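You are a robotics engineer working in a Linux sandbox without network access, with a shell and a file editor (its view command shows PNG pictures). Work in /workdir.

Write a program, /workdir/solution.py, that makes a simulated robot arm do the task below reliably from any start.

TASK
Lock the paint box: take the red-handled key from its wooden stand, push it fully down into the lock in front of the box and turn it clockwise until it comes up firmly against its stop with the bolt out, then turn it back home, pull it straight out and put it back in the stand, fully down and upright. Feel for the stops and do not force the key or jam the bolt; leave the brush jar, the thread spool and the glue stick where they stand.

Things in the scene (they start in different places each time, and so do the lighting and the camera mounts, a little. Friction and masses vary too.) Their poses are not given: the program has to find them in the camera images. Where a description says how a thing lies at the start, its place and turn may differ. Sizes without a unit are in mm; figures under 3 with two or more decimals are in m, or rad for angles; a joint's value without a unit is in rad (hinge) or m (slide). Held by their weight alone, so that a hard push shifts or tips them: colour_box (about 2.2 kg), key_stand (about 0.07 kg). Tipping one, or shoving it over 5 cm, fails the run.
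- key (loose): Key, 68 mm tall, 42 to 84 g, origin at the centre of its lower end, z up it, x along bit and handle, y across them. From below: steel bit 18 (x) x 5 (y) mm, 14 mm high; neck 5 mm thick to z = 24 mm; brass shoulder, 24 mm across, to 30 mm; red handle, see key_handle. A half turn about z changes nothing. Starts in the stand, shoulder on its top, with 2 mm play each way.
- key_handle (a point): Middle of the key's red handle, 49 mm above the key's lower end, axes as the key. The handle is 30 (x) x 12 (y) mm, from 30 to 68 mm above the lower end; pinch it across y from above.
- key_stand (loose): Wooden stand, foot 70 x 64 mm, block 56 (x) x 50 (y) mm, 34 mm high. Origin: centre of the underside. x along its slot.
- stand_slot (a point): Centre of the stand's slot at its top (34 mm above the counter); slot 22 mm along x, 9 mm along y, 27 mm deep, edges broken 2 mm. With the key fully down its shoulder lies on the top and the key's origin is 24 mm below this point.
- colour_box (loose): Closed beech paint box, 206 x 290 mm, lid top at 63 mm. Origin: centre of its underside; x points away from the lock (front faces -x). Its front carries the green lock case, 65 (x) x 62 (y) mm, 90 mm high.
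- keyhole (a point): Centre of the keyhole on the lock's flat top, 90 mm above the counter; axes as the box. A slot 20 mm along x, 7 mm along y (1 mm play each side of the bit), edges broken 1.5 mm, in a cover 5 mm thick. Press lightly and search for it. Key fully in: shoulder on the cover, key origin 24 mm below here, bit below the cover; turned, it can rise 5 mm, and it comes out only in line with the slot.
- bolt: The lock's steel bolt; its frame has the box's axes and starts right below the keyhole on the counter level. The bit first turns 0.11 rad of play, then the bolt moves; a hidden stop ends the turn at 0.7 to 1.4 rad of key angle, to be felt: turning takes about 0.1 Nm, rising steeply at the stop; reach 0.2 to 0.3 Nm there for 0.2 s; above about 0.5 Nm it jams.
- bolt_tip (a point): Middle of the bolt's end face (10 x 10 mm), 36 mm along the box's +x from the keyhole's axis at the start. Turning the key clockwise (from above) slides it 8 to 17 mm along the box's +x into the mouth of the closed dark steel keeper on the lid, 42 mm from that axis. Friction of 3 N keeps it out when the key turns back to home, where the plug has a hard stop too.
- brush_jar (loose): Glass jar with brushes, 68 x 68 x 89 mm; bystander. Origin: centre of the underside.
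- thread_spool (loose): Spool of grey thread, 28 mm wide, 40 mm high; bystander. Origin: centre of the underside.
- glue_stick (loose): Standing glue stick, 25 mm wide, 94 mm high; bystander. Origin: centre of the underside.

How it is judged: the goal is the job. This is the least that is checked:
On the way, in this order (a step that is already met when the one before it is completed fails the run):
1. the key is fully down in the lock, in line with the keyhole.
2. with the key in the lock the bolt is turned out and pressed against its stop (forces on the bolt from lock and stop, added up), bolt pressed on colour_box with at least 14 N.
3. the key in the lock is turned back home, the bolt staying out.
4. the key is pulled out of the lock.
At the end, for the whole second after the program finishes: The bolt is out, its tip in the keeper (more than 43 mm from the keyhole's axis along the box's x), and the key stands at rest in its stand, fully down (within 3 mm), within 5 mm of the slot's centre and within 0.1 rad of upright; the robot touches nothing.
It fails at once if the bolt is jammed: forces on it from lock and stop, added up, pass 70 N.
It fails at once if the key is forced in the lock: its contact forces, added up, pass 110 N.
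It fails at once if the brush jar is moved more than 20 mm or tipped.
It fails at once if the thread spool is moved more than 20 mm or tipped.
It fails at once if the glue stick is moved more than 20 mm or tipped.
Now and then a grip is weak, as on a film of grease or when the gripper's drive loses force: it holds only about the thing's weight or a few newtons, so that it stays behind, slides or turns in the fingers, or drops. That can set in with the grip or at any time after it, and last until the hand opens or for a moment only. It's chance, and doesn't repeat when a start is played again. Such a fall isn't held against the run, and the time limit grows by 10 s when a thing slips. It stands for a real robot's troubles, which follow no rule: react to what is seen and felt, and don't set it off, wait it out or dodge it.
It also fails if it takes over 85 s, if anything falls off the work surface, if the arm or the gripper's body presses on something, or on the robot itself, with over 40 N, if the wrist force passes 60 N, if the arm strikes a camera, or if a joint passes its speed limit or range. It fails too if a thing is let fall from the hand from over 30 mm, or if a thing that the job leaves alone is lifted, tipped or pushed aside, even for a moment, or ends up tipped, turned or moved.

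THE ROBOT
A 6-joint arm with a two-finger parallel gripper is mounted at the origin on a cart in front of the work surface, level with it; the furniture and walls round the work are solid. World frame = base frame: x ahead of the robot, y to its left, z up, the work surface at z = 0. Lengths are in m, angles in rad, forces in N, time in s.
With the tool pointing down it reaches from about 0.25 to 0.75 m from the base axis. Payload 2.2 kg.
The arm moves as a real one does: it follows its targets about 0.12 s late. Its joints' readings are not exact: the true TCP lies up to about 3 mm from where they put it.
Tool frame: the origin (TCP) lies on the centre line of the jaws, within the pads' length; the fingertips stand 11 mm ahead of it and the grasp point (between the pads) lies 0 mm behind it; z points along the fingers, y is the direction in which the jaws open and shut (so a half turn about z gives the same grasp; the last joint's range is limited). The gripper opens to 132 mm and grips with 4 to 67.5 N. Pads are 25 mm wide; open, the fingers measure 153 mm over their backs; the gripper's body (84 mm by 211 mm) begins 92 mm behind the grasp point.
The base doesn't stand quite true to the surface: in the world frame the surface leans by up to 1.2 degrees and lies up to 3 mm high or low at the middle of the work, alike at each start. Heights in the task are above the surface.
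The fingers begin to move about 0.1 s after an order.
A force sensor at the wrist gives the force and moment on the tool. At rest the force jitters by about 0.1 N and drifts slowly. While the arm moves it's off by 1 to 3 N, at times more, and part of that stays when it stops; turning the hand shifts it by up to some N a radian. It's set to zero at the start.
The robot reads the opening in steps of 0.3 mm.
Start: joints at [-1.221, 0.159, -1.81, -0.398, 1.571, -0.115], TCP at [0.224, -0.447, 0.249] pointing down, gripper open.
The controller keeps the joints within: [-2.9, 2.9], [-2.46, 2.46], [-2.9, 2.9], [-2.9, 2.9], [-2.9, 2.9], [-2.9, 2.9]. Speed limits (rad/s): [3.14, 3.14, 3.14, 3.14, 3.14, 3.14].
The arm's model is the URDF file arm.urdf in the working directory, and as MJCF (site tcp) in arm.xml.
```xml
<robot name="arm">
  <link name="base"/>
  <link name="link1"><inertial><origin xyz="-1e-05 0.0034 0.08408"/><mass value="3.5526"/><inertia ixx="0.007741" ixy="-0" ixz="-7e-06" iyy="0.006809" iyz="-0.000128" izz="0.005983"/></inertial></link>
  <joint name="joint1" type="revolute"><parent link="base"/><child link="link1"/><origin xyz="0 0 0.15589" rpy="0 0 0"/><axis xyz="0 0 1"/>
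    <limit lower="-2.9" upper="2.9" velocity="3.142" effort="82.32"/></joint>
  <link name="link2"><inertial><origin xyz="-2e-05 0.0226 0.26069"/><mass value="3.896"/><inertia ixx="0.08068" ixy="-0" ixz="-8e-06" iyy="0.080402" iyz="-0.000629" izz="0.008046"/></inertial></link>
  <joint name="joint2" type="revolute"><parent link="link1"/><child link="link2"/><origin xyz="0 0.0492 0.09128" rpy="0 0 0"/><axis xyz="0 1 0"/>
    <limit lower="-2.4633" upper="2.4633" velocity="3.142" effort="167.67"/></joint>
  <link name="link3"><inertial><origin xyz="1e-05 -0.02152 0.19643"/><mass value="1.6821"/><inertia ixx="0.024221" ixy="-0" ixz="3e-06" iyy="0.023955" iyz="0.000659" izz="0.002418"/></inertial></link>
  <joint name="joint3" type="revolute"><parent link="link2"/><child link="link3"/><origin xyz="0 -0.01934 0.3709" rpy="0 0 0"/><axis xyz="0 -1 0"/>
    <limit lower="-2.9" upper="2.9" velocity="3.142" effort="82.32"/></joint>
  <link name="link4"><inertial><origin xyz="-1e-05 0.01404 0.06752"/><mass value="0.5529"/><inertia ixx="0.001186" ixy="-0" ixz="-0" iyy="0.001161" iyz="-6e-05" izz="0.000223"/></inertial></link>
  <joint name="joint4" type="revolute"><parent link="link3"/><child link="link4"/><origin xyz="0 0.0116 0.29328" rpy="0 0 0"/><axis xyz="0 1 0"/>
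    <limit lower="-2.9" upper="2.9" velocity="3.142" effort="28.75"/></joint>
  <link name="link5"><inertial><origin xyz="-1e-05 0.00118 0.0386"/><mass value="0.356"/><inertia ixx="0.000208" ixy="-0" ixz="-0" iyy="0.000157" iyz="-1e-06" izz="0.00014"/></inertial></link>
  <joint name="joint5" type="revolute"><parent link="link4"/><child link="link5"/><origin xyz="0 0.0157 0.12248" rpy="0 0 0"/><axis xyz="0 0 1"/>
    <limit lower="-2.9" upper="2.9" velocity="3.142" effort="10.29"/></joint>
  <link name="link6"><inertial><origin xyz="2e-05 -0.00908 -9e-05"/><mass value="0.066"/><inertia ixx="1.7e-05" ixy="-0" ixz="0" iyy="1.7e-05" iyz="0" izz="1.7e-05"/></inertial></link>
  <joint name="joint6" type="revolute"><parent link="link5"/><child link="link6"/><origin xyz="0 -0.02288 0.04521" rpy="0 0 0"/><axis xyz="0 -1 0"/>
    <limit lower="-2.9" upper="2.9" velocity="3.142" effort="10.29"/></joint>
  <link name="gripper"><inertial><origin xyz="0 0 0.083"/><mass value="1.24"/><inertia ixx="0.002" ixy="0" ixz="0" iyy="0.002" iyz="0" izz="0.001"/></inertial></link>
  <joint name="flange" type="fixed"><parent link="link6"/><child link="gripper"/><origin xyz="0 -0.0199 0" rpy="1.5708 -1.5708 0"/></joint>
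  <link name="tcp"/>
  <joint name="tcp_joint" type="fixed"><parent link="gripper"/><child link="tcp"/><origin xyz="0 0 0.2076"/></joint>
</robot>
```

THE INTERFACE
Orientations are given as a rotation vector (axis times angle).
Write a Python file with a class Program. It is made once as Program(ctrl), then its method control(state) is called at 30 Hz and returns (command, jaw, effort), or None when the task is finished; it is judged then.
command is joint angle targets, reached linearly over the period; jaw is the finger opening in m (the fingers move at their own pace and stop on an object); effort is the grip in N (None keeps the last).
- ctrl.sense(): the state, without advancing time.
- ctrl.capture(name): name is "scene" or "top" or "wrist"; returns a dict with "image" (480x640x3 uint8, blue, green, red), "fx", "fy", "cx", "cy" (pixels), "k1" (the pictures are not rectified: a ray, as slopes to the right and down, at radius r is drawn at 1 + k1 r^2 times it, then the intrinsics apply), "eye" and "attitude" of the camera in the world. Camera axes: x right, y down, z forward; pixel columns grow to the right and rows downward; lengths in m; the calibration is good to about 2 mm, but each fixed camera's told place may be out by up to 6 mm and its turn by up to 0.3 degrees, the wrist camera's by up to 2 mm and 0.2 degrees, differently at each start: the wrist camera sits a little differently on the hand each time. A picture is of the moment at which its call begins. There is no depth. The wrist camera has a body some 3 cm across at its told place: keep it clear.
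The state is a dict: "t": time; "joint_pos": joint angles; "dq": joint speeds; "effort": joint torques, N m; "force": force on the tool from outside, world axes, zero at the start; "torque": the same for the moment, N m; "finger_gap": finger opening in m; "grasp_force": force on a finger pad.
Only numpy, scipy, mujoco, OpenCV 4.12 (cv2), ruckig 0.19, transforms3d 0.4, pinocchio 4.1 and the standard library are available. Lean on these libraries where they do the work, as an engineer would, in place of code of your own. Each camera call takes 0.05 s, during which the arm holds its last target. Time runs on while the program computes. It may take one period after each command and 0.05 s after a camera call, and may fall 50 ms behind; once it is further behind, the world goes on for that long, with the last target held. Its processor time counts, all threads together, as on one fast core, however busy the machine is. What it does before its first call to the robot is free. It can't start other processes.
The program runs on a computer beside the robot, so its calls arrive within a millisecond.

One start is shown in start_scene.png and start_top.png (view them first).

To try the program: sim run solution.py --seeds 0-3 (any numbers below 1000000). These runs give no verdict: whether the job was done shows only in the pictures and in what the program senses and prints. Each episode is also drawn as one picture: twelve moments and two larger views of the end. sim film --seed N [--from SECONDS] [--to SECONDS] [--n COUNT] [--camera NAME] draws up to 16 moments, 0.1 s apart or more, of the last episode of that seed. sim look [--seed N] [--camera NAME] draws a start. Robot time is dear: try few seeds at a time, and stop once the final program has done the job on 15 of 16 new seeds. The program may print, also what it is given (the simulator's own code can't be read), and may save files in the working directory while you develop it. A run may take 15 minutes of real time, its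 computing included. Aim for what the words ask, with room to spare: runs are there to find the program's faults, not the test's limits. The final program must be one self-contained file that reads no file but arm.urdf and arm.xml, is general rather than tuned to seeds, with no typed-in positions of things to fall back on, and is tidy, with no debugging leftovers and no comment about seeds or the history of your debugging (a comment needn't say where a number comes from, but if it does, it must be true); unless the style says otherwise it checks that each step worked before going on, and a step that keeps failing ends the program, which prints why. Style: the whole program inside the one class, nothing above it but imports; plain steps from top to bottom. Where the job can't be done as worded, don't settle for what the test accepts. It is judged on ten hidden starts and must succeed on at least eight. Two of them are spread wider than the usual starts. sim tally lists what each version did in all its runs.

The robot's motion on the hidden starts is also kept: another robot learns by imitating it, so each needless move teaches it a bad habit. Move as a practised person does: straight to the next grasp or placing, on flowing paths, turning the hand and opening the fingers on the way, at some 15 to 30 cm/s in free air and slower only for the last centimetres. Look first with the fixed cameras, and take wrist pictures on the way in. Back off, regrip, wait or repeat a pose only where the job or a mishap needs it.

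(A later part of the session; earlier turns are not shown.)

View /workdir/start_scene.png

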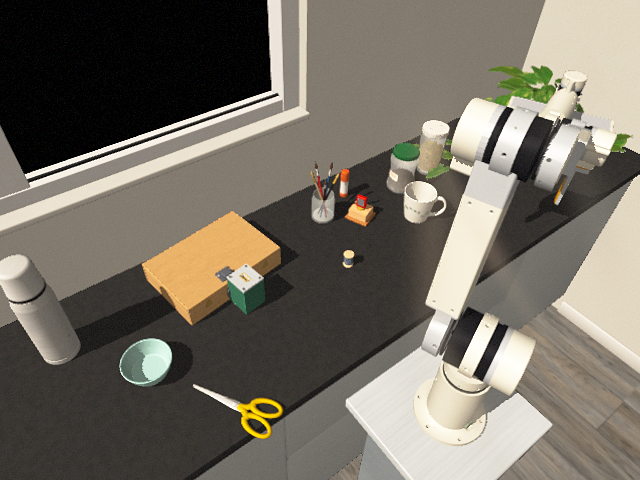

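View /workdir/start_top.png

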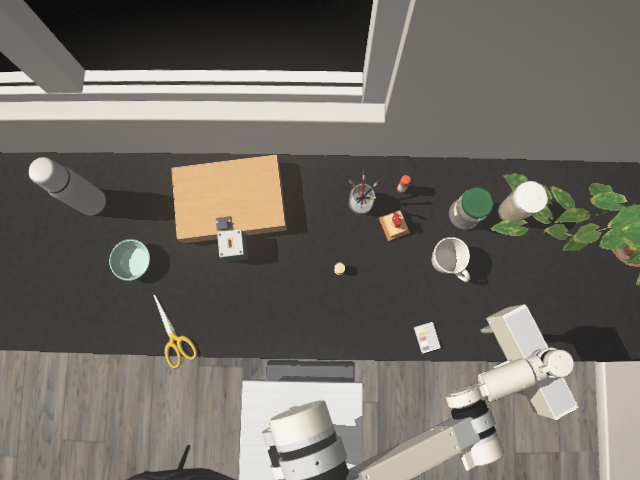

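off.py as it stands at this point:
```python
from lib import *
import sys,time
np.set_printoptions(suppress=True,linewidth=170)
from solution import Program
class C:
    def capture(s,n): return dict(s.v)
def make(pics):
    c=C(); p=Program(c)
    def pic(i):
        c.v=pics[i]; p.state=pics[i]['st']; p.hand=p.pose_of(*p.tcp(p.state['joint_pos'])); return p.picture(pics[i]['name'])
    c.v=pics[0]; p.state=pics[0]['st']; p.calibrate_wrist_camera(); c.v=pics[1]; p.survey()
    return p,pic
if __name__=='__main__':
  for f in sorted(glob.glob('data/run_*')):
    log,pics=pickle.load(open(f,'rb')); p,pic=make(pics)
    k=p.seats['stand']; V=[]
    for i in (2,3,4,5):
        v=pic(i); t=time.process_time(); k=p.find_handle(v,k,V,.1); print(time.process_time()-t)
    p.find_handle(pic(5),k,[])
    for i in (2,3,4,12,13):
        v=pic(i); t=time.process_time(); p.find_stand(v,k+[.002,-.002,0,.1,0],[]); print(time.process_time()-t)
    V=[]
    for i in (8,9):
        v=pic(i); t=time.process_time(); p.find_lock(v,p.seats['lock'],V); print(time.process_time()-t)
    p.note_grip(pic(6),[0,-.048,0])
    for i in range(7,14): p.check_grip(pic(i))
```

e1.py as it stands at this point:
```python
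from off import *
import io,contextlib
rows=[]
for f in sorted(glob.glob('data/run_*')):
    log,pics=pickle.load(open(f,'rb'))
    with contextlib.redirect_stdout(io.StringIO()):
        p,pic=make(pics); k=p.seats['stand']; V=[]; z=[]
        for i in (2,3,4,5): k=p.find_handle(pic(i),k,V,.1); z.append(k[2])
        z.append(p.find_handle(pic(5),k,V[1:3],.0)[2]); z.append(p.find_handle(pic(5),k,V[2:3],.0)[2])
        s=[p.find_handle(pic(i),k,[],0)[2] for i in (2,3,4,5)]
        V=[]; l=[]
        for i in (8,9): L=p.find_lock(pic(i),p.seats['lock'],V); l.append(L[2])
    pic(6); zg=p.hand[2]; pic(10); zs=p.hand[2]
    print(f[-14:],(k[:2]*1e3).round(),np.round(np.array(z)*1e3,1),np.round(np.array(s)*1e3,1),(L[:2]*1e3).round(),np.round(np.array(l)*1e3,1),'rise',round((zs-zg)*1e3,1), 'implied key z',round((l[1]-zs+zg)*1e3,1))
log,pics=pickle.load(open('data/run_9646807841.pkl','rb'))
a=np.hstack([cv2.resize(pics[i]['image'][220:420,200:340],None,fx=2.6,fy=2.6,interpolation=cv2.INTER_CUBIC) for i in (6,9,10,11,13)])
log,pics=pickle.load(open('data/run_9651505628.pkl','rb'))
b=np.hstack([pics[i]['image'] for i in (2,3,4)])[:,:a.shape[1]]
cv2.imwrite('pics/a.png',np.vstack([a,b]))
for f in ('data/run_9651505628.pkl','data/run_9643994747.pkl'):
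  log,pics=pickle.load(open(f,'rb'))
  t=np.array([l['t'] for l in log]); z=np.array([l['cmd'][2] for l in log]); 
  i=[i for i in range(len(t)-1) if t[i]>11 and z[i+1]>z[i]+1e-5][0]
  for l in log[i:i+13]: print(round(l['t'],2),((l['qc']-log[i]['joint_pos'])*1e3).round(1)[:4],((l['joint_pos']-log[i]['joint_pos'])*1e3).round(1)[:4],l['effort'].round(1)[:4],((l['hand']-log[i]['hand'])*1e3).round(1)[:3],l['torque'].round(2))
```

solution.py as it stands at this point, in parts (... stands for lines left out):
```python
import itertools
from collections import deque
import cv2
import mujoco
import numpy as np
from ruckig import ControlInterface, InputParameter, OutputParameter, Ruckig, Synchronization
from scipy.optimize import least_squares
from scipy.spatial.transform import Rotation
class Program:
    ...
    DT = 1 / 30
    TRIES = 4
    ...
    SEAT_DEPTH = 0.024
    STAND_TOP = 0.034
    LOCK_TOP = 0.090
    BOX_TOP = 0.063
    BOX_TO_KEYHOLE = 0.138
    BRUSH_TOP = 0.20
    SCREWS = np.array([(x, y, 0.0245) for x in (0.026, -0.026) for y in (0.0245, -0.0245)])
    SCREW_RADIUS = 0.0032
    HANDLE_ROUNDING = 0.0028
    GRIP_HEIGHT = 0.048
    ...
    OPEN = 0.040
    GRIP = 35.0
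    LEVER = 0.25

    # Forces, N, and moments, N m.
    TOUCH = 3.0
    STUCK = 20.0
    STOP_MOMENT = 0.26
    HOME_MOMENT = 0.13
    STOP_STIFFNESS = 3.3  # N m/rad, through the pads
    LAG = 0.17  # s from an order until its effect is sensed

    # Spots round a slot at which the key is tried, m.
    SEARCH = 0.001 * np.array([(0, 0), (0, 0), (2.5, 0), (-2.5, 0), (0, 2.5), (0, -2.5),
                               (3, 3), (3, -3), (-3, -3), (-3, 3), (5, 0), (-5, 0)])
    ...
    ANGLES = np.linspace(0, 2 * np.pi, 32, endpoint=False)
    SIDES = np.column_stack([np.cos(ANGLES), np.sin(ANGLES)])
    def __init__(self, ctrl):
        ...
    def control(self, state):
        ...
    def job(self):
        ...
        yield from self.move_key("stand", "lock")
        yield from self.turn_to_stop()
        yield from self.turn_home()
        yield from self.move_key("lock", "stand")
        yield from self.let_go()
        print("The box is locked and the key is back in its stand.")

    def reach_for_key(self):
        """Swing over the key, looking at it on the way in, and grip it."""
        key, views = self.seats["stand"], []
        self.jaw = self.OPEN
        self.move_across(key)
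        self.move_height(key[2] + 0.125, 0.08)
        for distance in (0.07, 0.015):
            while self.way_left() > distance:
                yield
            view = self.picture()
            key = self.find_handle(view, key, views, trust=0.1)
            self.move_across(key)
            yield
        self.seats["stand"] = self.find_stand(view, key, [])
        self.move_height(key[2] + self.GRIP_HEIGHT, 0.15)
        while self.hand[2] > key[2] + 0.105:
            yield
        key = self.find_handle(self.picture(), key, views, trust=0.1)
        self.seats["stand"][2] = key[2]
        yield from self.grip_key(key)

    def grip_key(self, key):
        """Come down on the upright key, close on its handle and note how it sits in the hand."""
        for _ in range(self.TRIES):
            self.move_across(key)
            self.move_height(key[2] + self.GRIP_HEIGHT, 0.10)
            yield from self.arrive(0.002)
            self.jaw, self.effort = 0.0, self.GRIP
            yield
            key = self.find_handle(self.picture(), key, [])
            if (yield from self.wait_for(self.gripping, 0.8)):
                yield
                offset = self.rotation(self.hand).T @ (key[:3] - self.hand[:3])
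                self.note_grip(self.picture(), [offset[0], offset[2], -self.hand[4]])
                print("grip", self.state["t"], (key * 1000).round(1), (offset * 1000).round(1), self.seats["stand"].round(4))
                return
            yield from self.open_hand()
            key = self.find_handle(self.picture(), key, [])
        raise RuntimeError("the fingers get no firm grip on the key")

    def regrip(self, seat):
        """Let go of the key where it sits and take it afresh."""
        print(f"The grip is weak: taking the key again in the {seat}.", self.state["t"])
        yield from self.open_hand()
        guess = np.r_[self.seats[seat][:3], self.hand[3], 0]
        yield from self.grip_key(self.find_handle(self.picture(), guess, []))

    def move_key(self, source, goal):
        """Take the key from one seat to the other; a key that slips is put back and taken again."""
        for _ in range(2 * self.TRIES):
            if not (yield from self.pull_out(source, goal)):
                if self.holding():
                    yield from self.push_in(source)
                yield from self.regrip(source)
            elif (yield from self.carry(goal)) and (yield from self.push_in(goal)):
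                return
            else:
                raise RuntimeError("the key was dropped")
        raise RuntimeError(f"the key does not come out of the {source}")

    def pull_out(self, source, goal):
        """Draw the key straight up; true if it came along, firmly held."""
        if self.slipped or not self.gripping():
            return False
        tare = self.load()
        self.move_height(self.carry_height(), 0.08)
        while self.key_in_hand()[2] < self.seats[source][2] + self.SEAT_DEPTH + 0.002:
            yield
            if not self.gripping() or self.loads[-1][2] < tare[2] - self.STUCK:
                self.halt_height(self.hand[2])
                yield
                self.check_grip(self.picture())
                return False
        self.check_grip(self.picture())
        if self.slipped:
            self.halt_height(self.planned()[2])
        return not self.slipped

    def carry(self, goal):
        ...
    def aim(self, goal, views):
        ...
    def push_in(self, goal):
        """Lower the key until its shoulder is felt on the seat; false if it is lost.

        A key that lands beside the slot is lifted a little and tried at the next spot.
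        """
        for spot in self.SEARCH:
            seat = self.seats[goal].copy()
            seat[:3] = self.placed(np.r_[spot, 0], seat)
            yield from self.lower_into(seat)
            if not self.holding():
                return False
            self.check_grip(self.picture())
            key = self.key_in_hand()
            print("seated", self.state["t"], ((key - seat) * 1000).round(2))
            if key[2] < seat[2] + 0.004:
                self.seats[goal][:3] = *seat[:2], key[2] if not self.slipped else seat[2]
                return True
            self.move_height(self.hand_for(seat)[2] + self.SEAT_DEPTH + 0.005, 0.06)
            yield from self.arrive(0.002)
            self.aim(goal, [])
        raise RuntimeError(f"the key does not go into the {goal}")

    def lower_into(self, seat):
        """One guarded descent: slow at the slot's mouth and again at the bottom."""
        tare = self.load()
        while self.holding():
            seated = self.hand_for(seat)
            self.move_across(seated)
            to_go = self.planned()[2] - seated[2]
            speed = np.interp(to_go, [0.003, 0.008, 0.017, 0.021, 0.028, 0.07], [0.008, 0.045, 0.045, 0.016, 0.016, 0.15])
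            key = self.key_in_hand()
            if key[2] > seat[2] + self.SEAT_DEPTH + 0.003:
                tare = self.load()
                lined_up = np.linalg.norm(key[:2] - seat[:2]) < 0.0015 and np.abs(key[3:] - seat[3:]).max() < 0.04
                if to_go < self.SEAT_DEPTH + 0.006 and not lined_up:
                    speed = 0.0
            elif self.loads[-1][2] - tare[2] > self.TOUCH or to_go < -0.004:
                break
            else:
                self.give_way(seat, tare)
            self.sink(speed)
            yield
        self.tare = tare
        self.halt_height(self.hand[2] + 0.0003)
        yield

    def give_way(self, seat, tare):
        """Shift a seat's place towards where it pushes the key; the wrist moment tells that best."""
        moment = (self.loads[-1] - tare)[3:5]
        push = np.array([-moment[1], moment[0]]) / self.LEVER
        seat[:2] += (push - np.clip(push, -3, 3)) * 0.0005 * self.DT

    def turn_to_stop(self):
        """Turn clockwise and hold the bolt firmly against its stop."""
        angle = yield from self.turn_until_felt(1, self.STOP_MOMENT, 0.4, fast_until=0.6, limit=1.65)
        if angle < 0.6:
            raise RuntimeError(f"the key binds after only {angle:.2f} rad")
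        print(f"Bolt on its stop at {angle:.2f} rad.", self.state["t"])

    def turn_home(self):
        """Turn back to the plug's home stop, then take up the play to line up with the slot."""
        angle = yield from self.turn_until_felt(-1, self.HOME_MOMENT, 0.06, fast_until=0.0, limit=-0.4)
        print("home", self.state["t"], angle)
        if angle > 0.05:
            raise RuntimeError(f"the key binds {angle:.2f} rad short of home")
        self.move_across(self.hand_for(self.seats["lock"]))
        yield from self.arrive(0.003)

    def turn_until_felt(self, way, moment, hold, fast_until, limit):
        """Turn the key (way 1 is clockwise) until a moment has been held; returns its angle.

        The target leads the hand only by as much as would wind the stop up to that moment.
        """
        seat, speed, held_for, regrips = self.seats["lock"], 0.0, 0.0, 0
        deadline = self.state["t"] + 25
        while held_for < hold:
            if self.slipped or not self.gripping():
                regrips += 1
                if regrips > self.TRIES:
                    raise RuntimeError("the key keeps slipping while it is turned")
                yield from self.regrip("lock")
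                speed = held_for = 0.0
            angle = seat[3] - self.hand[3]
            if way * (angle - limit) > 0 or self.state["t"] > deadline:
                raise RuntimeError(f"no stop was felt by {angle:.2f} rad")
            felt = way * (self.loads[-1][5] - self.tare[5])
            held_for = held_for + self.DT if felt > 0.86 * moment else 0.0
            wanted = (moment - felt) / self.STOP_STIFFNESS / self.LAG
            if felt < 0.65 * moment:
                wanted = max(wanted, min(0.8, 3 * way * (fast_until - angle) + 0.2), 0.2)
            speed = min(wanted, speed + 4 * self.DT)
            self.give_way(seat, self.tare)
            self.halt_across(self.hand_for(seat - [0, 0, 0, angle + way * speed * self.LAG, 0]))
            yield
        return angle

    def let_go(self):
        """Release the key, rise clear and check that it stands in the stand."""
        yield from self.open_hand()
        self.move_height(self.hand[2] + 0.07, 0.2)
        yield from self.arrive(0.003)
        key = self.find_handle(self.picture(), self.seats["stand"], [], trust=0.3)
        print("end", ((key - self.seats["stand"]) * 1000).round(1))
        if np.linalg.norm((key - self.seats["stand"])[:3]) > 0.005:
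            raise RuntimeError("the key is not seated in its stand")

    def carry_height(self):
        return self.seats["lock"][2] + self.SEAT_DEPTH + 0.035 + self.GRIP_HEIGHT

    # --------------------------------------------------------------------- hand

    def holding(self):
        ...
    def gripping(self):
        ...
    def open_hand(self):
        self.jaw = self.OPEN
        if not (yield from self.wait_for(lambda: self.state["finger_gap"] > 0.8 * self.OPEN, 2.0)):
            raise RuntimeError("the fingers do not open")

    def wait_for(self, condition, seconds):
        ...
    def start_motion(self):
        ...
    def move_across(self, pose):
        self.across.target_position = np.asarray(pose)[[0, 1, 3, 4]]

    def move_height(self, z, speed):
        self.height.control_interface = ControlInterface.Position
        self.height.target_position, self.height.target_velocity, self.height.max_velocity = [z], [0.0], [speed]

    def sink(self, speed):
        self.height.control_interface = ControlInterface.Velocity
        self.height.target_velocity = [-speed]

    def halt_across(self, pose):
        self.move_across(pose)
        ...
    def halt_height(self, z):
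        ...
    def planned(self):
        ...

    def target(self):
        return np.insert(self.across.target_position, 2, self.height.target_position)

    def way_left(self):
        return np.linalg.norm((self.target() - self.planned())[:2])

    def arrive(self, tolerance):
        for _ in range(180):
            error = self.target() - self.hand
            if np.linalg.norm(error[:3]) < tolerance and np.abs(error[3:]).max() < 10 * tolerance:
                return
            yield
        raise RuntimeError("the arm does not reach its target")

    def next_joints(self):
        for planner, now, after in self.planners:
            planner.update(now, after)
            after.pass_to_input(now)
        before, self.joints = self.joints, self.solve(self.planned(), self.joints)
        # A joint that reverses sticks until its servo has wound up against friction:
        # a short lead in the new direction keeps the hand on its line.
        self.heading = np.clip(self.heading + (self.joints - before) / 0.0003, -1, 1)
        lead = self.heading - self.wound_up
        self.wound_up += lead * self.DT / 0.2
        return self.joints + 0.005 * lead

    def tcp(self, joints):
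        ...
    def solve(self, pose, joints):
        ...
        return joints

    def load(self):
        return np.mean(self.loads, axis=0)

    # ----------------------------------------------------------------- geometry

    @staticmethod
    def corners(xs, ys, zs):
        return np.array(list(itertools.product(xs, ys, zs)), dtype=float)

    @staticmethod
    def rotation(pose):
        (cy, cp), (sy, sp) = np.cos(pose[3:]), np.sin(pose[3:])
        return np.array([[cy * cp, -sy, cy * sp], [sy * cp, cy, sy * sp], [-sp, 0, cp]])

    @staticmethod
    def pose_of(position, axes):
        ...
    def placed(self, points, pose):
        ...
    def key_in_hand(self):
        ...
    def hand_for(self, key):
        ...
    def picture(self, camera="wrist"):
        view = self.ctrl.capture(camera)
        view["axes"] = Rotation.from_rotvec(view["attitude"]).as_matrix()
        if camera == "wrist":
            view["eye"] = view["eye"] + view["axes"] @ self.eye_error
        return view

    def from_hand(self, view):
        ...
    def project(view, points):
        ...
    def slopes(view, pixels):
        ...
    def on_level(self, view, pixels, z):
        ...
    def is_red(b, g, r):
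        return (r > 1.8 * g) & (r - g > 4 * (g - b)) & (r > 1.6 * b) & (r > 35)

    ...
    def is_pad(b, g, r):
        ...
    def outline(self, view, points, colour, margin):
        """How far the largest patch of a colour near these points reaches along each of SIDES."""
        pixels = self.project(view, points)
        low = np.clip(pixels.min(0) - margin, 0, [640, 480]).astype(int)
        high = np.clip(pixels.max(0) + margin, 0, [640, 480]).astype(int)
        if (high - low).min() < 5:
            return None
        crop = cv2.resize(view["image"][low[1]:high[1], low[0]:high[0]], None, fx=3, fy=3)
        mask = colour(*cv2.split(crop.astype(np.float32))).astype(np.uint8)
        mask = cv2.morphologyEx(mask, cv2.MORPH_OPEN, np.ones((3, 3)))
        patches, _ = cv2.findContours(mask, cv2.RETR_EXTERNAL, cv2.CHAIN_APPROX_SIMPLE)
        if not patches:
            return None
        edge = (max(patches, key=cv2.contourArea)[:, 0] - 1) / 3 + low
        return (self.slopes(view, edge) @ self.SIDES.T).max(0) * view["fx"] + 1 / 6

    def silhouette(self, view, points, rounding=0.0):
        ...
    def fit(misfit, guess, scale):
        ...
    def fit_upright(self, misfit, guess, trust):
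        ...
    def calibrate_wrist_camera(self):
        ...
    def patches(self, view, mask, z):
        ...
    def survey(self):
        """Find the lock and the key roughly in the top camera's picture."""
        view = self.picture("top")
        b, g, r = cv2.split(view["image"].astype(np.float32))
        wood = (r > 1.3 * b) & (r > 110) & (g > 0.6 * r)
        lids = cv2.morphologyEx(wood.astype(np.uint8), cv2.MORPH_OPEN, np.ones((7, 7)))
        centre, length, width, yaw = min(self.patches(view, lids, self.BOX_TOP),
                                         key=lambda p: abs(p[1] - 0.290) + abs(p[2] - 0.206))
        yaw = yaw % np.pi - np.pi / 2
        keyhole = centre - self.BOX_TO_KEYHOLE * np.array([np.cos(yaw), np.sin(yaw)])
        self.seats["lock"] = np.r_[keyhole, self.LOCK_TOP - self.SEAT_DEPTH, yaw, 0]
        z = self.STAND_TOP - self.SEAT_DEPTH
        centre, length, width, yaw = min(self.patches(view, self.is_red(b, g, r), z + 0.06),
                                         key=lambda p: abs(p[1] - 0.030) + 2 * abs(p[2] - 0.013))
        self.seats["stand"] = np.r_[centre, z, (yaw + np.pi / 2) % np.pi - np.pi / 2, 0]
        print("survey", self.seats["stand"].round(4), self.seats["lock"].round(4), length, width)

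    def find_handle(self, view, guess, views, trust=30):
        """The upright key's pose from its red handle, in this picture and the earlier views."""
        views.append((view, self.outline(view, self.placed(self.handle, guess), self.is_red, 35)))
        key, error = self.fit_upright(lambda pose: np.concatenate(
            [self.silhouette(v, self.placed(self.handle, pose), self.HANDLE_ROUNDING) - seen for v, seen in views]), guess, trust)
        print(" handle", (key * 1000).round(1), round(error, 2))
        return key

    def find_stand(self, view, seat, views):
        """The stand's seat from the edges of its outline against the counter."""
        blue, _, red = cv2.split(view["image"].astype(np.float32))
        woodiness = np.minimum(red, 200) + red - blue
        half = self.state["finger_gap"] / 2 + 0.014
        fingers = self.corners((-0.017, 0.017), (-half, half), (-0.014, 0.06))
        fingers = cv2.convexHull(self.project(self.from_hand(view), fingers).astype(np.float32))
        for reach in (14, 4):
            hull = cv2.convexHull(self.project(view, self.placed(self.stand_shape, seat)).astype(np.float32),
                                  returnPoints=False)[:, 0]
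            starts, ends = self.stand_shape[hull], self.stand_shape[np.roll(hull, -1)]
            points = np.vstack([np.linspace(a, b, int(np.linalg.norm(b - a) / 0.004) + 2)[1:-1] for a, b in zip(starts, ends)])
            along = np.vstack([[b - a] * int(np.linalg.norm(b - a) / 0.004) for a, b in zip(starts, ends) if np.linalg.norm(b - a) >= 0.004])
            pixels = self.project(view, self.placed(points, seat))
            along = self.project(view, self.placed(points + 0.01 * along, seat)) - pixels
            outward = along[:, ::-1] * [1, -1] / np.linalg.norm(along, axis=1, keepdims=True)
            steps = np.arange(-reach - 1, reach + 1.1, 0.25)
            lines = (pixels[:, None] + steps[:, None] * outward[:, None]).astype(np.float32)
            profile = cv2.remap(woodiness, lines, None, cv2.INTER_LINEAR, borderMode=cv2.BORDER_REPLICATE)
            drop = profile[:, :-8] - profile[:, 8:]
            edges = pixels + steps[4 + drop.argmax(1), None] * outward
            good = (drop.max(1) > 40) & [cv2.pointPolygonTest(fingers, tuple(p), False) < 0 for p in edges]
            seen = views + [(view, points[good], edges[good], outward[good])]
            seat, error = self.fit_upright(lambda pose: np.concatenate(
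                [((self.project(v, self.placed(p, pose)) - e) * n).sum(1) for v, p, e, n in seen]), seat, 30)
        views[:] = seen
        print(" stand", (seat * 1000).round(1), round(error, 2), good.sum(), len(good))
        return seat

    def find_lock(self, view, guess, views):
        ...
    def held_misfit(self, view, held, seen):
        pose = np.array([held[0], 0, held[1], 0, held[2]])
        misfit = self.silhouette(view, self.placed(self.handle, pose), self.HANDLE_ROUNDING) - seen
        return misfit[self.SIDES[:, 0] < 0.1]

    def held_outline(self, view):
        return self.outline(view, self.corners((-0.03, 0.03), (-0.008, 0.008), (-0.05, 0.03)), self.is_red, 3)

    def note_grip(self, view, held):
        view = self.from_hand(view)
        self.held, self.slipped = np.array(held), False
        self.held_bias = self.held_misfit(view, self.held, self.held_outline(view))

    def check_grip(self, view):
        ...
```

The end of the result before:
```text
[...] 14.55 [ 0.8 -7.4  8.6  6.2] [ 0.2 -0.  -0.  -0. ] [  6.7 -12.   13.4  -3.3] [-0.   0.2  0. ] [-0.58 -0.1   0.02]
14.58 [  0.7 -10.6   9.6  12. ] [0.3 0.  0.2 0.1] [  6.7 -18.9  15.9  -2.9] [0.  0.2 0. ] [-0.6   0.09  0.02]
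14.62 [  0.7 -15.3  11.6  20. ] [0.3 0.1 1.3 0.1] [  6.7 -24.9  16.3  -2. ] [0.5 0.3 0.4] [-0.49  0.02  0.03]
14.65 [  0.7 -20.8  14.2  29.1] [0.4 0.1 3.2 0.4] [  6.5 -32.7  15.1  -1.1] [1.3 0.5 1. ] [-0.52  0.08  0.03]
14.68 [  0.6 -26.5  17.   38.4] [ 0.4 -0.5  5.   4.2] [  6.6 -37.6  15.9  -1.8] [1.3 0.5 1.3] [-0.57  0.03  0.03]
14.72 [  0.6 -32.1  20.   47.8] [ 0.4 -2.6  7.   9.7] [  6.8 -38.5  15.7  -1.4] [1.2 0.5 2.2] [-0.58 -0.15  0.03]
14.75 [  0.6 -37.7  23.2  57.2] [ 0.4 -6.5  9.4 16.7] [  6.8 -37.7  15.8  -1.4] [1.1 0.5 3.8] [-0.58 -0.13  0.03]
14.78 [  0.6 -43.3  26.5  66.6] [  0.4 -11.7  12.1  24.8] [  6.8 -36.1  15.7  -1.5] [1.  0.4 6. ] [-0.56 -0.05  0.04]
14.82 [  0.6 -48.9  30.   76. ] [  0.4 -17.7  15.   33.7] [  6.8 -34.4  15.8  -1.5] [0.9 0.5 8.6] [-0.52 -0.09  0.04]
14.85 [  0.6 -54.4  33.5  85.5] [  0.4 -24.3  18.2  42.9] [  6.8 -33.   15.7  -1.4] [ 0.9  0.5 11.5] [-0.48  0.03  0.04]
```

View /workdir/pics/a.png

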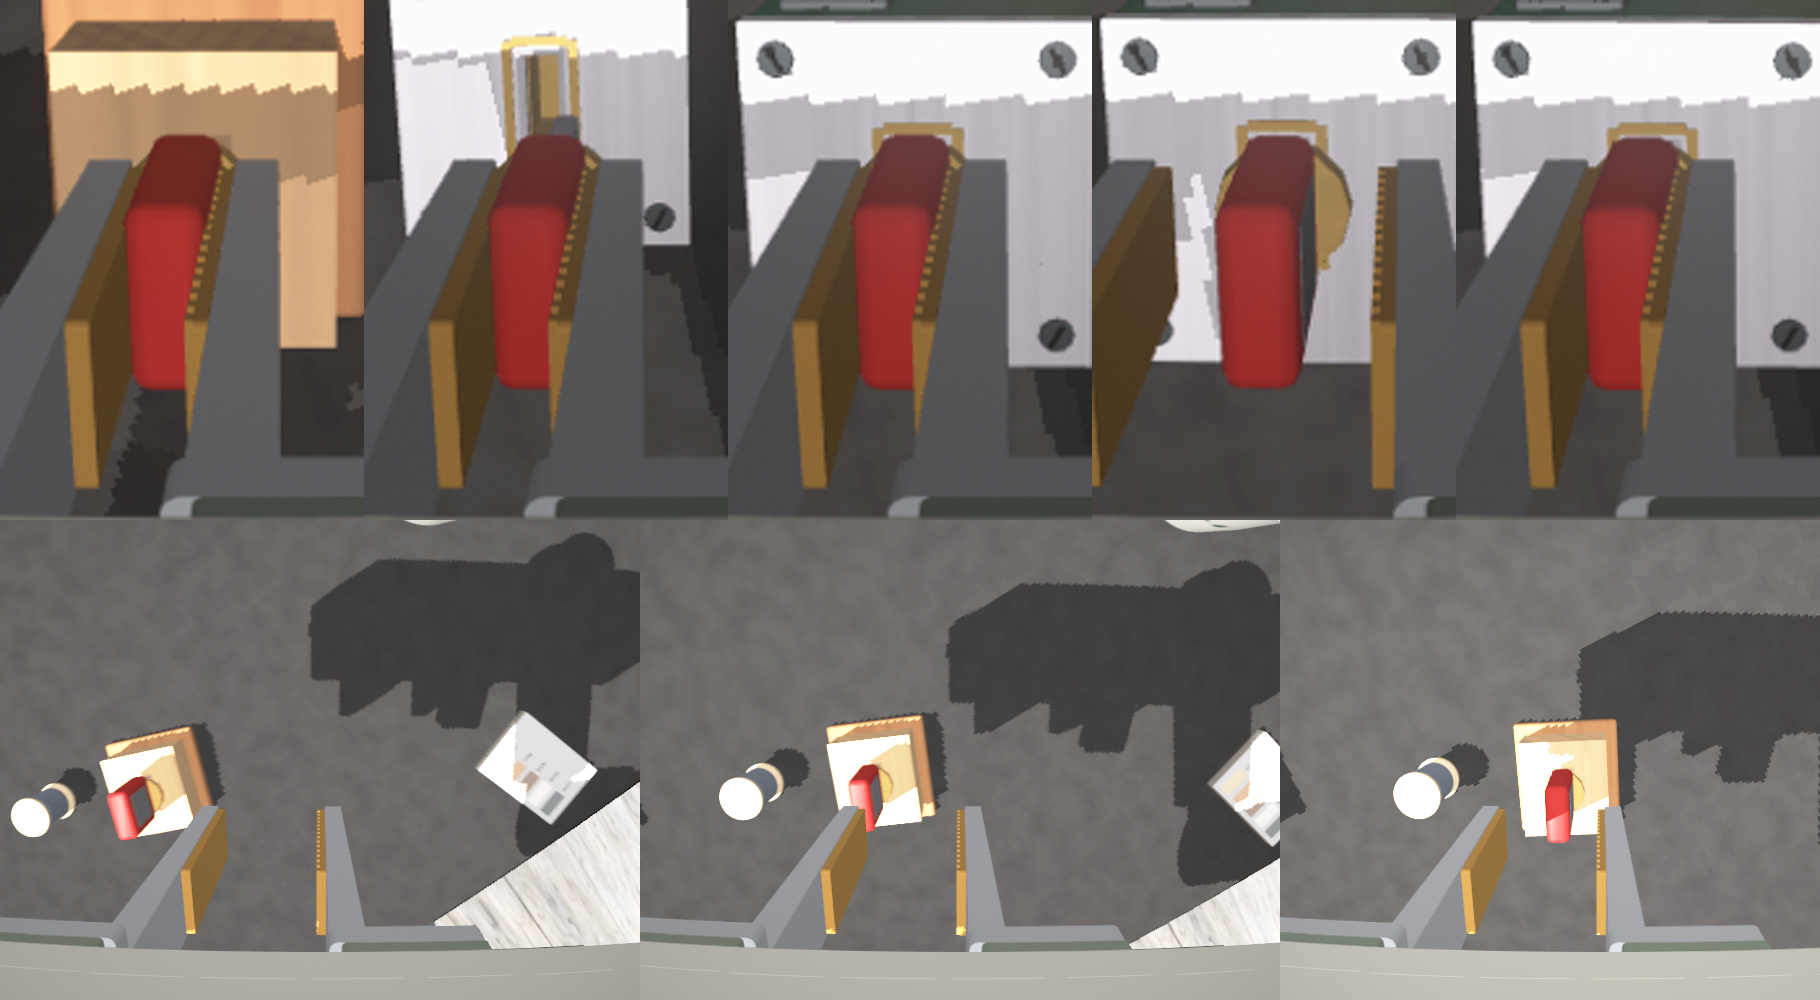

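```bash
cd /workdir; cat > edit2.py <<'E'
s=open('solution.py').read()
def rep(a,b,n=1):
    global s
    assert s.count(a)>=1,a
    s=s.replace(a,b)
def between(a,b,new):
    global s
    i=s.index(a); j=s.index(b,i) if b else len(s); s=s[:i]+new+s[j:]
between("    def reach_for_key","    def regrip",'''    def reach_for_key(self):
        """Swing over the key, looking at it on the way in, and grip it."""
        key, views = self.seats["stand"], []
        self.jaw = self.OPEN
        self.move_across(key)
        self.move_height(key[2] + 0.125, 0.08)
        yield from self.expect(lambda: self.way_left() < 0.07, "the hand does not reach the stand")
        key = self.find_handle(self.picture(), key, views, trust=0.1)
        self.move_across(key)
        yield from self.expect(lambda: self.way_left() < 0.015, "the hand does not reach the stand")
        self.move_height(key[2] + self.GRIP_HEIGHT, 0.15)
        yield from self.expect(lambda: self.hand[2] < key[2] + 0.105, "the hand does not come down")
        key = self.find_handle(self.picture(), key, views, trust=0.1)
        self.seats["stand"] = yield from self.grip_key(key, views, trust=0.1)

    def grip_key(self, key, views, trust):
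        """Come down on the upright key and close on its handle; returns the key's pose."""
        for _ in range(self.TRIES):
            self.move_across(key)
            self.move_height(key[2] + self.GRIP_HEIGHT, 0.10)
            yield from self.arrive(0.002)
            self.jaw, self.effort = 0.0, self.GRIP
            yield
            key = self.find_handle(self.picture(), key, views, trust)
            if (yield from self.wait_for(self.gripping, 0.8)):
                yield
                self.note_grip(self.picture(), key)
                print("grip", self.state["t"], (key * 1000).round(1), (self.held * 1000).round(1))
                return key
            yield from self.open_hand()
            views = []
            key = self.find_handle(self.picture(), key, views, trust=30)
        raise RuntimeError("the fingers get no firm grip on the key")

''')
rep('''        yield from self.grip_key(self.find_handle(self.picture(), guess, []))
''','''        key = self.find_handle(self.picture(), guess, [], trust=30)
        key = yield from self.grip_key(key, [], trust=30)
        self.seats[seat][:2] = key[:2]
''')
rep("self.pull_out(source, goal)","self.pull_out(source)")
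between("    def pull_out","    def aim",'''    def pull_out(self, source):
        """Draw the key straight up; true if it came along, firmly held."""
        if self.slipped or not self.gripping():
            return False
        tare, start = self.load(), self.planned()[2]
        while self.key_in_hand()[2] < self.seats[source][2] + self.SEAT_DEPTH + 0.002:
            self.climb(np.interp(self.planned()[2] - start, [0.001, 0.008], [0.02, 0.10]))
            yield
            if not self.gripping() or self.loads[-1][2] < tare[2] - self.STUCK:
                self.slipped = True
                break
        self.check_grip(self.picture())
        if self.slipped:
            self.halt_height(self.hand[2])
            yield from self.wait_for(self.at_rest, 1.0)
            self.check_grip(self.picture())
        return not self.slipped

    def carry(self, goal):
        """Swing the key over a seat, looking at both on the way in; false if it is lost."""
        views = []
        tip_height = self.BRUSH_TOP + 0.02 if self.jar_in_the_way(goal) else self.LOCK_TOP + 0.035
        height = tip_height - self.held[1]
        self.move_height(height, 0.2)
        yield from self.expect(lambda: self.planned()[2] > height - 0.08, "the hand does not rise")
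        self.move_across(self.hand_for(self.seats[goal]))
        for distance in (0.06, 0.004):
            yield from self.expect(lambda: self.way_left() < distance or not self.holding(),
                                   f"the hand does not reach the {goal}")
            if not self.holding():
                return False
            self.aim(goal, views)
            self.move_height(self.hand_for(self.seats[goal])[2] + self.SEAT_DEPTH + 0.012, 0.12)
            yield
        return True

''')
rep("self.sink(speed)","self.climb(-speed)")
rep("def sink(self, speed)","def climb(self, speed)"); rep("target_velocity = [-speed]","target_velocity = [speed]")
rep("self.halt_height(self.hand[2] + 0.0003)","self.halt_height(self.hand[2] + 0.0004)")
rep("if key[2] < seat[2] + 0.004:","if key[2] < seat[2] + 0.006:")
between("    def turn_to_stop","    def let_go",'''    def turn_to_stop(self):
        """Turn clockwise and hold the bolt firmly against its stop."""
        angle = yield from self.turn_until_felt(1, self.STOP_MOMENT, hold=0.4, free_until=0.6, limit=1.65)
        if angle < 0.6:
            raise RuntimeError(f"the key binds after only {angle:.2f} rad")
        print(f"Bolt on its stop at {angle:.2f} rad.", self.state["t"])

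    def turn_home(self):
        """Turn back to the plug's home stop, then take up the play to line up with the slot."""
        angle = yield from self.turn_until_felt(-1, self.HOME_MOMENT, hold=0.06, free_until=-0.05, limit=-0.4)
        print("home", self.state["t"], angle)
        if angle > 0.05:
            raise RuntimeError(f"the key binds {angle:.2f} rad short of home")
        self.move_across(self.hand_for(self.seats["lock"]))
        yield from self.expect(lambda: abs(self.hand[3] - self.seats["lock"][3]) < 0.04,
                               "the key does not line up with the keyhole")

    def turn_until_felt(self, way, moment, hold, free_until, limit):
        """Turn the key (way 1 is clockwise) until a moment has been held; returns its angle.

        Past the free stretch, or when the key goes stiff, the target leads the hand
        only by as much as would wind a stop up to that moment.
        """
        seat, speed, held_for, regrips = self.seats["lock"], 0.0, 0.0, 0
        deadline = self.state["t"] + 25
        while held_for < hold:
            if self.slipped or not self.gripping():
                regrips += 1
                if regrips > self.TRIES:
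                    raise RuntimeError("the key keeps slipping while it is turned")
                yield from self.regrip("lock")
                speed = held_for = 0.0
            angle = seat[3] - self.hand[3]
            if way * (angle - limit) > 0 or self.state["t"] > deadline:
                raise RuntimeError(f"no stop was felt by {angle:.2f} rad")
            load = self.loads[-1] - self.tare
            felt = way * load[5]
            held_for = held_for + self.DT if felt > 0.86 * moment else 0.0
            wanted = (moment - felt) / self.STOP_STIFFNESS / self.LAG
            if felt < 0.75 * moment:
                wanted = max(wanted, min(0.8, 3 * way * (free_until - angle) + 0.2))
            speed = min(wanted, speed + 4 * self.DT)
            self.give_way(seat, self.tare)
            hand = self.hand_for(seat - [0, 0, 0, angle + way * speed * self.LAG, 0])
            self.halt_across(hand)
            ease = 0.0004 * self.DT * max(load[2] - self.TOUCH, 0)
            self.halt_height(np.clip(self.planned()[2] + ease, hand[2], hand[2] + 0.0012))
            yield
        return angle

''')
rep("HOME_MOMENT = 0.13","HOME_MOMENT = 0.16")
between("    def carry_height","    # -----",'''    def jar_in_the_way(self, goal):
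        start = self.hand[:2]
        path = self.seats[goal][:2] - start
        shares = [((jar - start) @ path / (path @ path + 1e-9), jar) for jar in self.jars]
        return any(0 < share < 1 and np.linalg.norm(start + share * path - jar) < 0.085 for share, jar in shares)

''')
rep('''        if not (yield from self.wait_for(lambda: self.state["finger_gap"] > 0.8 * self.OPEN, 2.0)):
            raise RuntimeError("the fingers do not open")
''','''        yield from self.expect(lambda: self.state["finger_gap"] > 0.8 * self.OPEN, "the fingers do not open")

    def expect(self, condition, complaint):
        if not (yield from self.wait_for(condition, 6.0)):
            raise RuntimeError(complaint)
''')
between("    def arrive","    def next_joints",'''    def at_rest(self):
        return np.abs(self.state["dq"]).max() < 0.02

    def arrive(self, tolerance):
        def there():
            error = self.target() - self.hand
            return np.linalg.norm(error[:3]) < tolerance and np.abs(error[3:]).max() < 10 * tolerance
        yield from self.expect(there, "the arm does not reach its target")

''')
rep("return self.joints + 0.005 * lead","return self.joints + lead * [0.004, 0.0055, 0.004, 0.0045, 0.0, 0.004]")
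rep("return (r > 1.8 * g) & (r - g > 4 * (g - b)) & (r > 1.6 * b) & (r > 35)","return (r - g > np.maximum(0.22 * r, 26)) & (r - g > 4 * np.abs(g - b))")
rep('''        mask = cv2.morphologyEx(mask, cv2.MORPH_OPEN, np.ones((3, 3)))
''','''        mask = cv2.morphologyEx(mask, cv2.MORPH_OPEN, np.ones((3, 3)))
''')
rep('''        if camera == "wrist":
''','''        view["gap"] = self.state["finger_gap"]
        if camera == "wrist":
''')
rep('''    @staticmethod
    def project(''','''    def clear_of_fingers(self, view, pixels):
        """Which pixels of a wrist picture the fingers cannot hide."""
        clear = np.ones(len(pixels), dtype=bool)
        half = view["gap"] / 2
        for side in (-1, 1):
            finger = np.vstack([self.corners((-0.016, 0.016), (side * (half - 0.002), side * (half + 0.012)), (-0.013,)),
                                self.corners((-0.016, 0.016), (side * (half - 0.002), side * (half + 0.025)), (0.08,))])
            hull = cv2.convexHull(self.project(self.from_hand(view), finger).astype(np.float32))
            clear &= [cv2.pointPolygonTest(hull, tuple(pixel), False) < 0 for pixel in pixels]
        return clear

    @staticmethod
    def project(''')
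between("        half = self.state[\"finger_gap\"] / 2 + 0.014","        for reach in (14","")
rep("[cv2.pointPolygonTest(fingers, tuple(p), False) < 0 for p in edges]","self.clear_of_fingers(view, edges)")
between("    def find_handle","    def find_stand",'''    def find_handle(self, view, guess, views, trust):
        """The upright key's pose from its red handle, in this picture and the earlier views."""
        seen = self.outline(view, self.placed(self.handle, guess), self.is_red, 35)
        if seen is None:
            raise RuntimeError("the key's handle is not where it should be")
        key, shown = guess, np.ones(len(seen), dtype=bool)
        for _ in range(2):
            known = views + [(view, seen, shown)]
            key, error = self.fit_upright(lambda pose: np.concatenate(
                [(self.silhouette(v, self.placed(self.handle, pose), self.HANDLE_ROUNDING) - reach)[used]
                 for v, reach, used in known]), np.r_[key[:2], guess[2], key[3:]], trust)
            pixels = self.project(view, self.placed(self.handle, key))
            shown = self.clear_of_fingers(view, pixels[(pixels @ self.SIDES.T).argmax(0)] + 6 * self.SIDES)
            if shown.all() or shown.sum() < 12:
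                break
        views[:] = known
        print(" handle", (key * 1000).round(1), round(error, 2), shown.sum())
        return key

''')
rep('''        print("survey"''','''        grey = np.minimum(r, b)
        counter = np.median(grey[tuple(self.project(view, np.linspace(
            self.seats["stand"][:3], self.seats["lock"][:3], 40)).astype(int).T[::-1])])
        glass = cv2.morphologyEx(((grey > 1.35 * counter) & ~wood).astype(np.uint8), cv2.MORPH_CLOSE, np.ones((5, 5)))
        glass = cv2.morphologyEx(glass, cv2.MORPH_OPEN, cv2.getStructuringElement(cv2.MORPH_ELLIPSE, (17, 17)))
        self.jars = [centre for centre, length, _, _ in self.patches(view, glass, 0.045)
                     if length < 0.13 and np.linalg.norm(centre - keyhole) > 0.05]
        print("jars", counter, np.round(self.jars, 3).tolist())
        print("survey"''')
between("    def note_grip",None,'''    def note_grip(self, view, key):
        """Remember how the key sits in the hand and how that looks."""
        x, _, z = self.rotation(self.hand).T @ (key[:3] - self.hand[:3])
        self.held, self.slipped = np.array([x, z, key[4] - self.hand[4]]), False
        view = self.from_hand(view)
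        self.held_bias = self.held_misfit(view, self.held, self.held_outline(view))

    def check_grip(self, view):
        """See whether the key has moved in the fingers, and if so where it is now."""
        view = self.from_hand(view)
        seen = self.held_outline(view)
        if seen is None or not self.holding():
            self.slipped = True
            return

        def misfit(held):
            return self.held_misfit(view, held, seen) - self.held_bias

        print(" held", round(self.state["t"], 2), np.abs(misfit(self.held)).max().round(2))
        if np.abs(misfit(self.held)).max() > 1.8:
            self.slipped = True
            self.held, error = self.fit(lambda held: np.r_[misfit(held), 3 * (held[2] - self.held[2])],
                                        self.held, [0.001, 0.001, 0.02])
            print(" SLIP", (self.held * 1000).round(1), round(error, 2))
''')
open('solution.py','w').write(s)
E
python edit2.py; cat > e1.py <<'E'
from off import *
import io,contextlib
for f in sorted(glob.glob('data/run_*')):
    log,pics=pickle.load(open(f,'rb'))
    p,pic=make(pics); k=p.seats['stand']; V=[]; z=[]
    for i in (2,4,5): k=p.find_handle(pic(i),k,V,.1); z.append(k[2])
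    v=pic(6); zg=p.hand[2]; p.note_grip(v,k); o=io.StringIO()
    with contextlib.redirect_stdout(o):
        for i in range(7,11): p.check_grip(pic(i))
        V=[]
        for i in (8,9): L=p.find_lock(pic(i),p.seats['lock'],V)
    print([l.split()[-1] for l in o.getvalue().split('\n') if 'held' in l])
    pic(10); print('   IMPLIED',round((L[2]-p.hand[2]+zg)*1e3,1))
E
python e1.py | grep -v -e eye -e survey
```

```text
jars 57.0 [[0.267, -0.314], [0.456, 0.476], [0.483, -0.383], [0.669, -0.114]]
 handle [ 585.1 -229.5   13.2  -73.     0. ] 0.16 32
 handle [ 585.1 -229.8   13.7  -80.     0. ] 0.17 32
 handle [ 585.2 -229.8   13.4  -81.9    0. ] 0.21 32
['0.67', '0.84', '0.47', '0.49']
   IMPLIED 13.1
jars 58.0 [[0.273, -0.322], [0.465, 0.47], [0.49, -0.392], [0.607, -0.415], [0.707, -0.132]]
 handle [ 485.7 -265.1   15.   202.7    0. ] 0.16 32
 handle [ 486.  -265.1   14.   192.8    0. ] 0.42 32
 handle [ 486.2 -265.3   14.   194.3    0. ] 0.39 32
['0.09', '0.47', '0.37', '0.33']
   IMPLIED 13.5
jars 57.0 [[0.267, -0.314], [0.456, 0.476], [0.483, -0.383], [0.669, -0.114]]
 handle [ 585.1 -229.6   13.5  -78.8    0. ] 0.17 32
 handle [ 585.1 -229.8   13.8  -83.5    0. ] 0.18 32
 handle [ 585.2 -229.8   13.4  -84.5    0. ] 0.27 32
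['0.67', '0.93', '0.74', '0.44']
   IMPLIED 13.2
jars 58.0 [[0.271, -0.329], [0.46, 0.466], [0.488, -0.398], [0.626, -0.115]]
 handle [ 504.8 -262.3   13.9 -329.1    0. ] 0.09 32
 handle [ 505.  -262.4   13.7 -333.3    0. ] 0.24 32
 handle [ 505.1 -262.5   13.7 -335.4    0. ] 0.37 32
['0.33', '0.62', '0.33', '0.39']
   IMPLIED 12.8
jars 59.0 [[0.264, -0.32], [0.456, 0.47], [0.478, -0.389], [0.581, -0.149], [0.641, -0.615]]
 handle [ 430.1 -232.4   15.1 -330.4    0. ] 0.25 32
 handle [ 430.6 -232.3   13.4 -325.1    0. ] 0.49 32
 handle [ 430.7 -232.4   12.9 -326.2    0. ] 0.34 32
['0.67', '0.83', '0.54', '0.33']
   IMPLIED 12.2
jars 53.5 [[0.274, -0.322], [0.466, 0.474], [0.494, -0.389], [0.613, -0.414], [0.686, -0.126]]
 handle [ 424.6 -107.7   17.  -477.4    0. ] 0.33 32
 handle [ 424.8 -107.7   16.5 -484.5    0. ] 0.32 32
 handle [ 425.  -107.5   15.3 -483.6    0. ] 0.51 32
['0.59', '0.71', '0.72', '0.76']
   IMPLIED 11.1
jars 57.5 [[0.268, -0.321], [0.459, 0.468], [0.485, -0.391], [0.65, -0.619]]
 handle [ 524.4 -280.8   17.3 -479.     0. ] 0.2 32
 handle [ 525.  -279.8   14.2 -479.5    0. ] 0.32 32
 handle [ 525.1 -279.7   13.7 -481.7    0. ] 0.37 32
['0.24', '0.94', '0.66', '1.0']
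   IMPLIED 12.8
jars 63.0 [[0.271, -0.327], [0.459, 0.468], [0.491, -0.395], [0.654, -0.62]]
 handle [ 483.1 -229.3   12.5 -120.1    0. ] 0.16 32
 handle [ 483.2 -229.8   13.3 -139.4    0. ] 0.25 32
 handle [ 483.4 -229.9   13.1 -141.3    0. ] 0.38 32
['1.0', '1.0', '1.0', '0.33']
   IMPLIED 12.0
```

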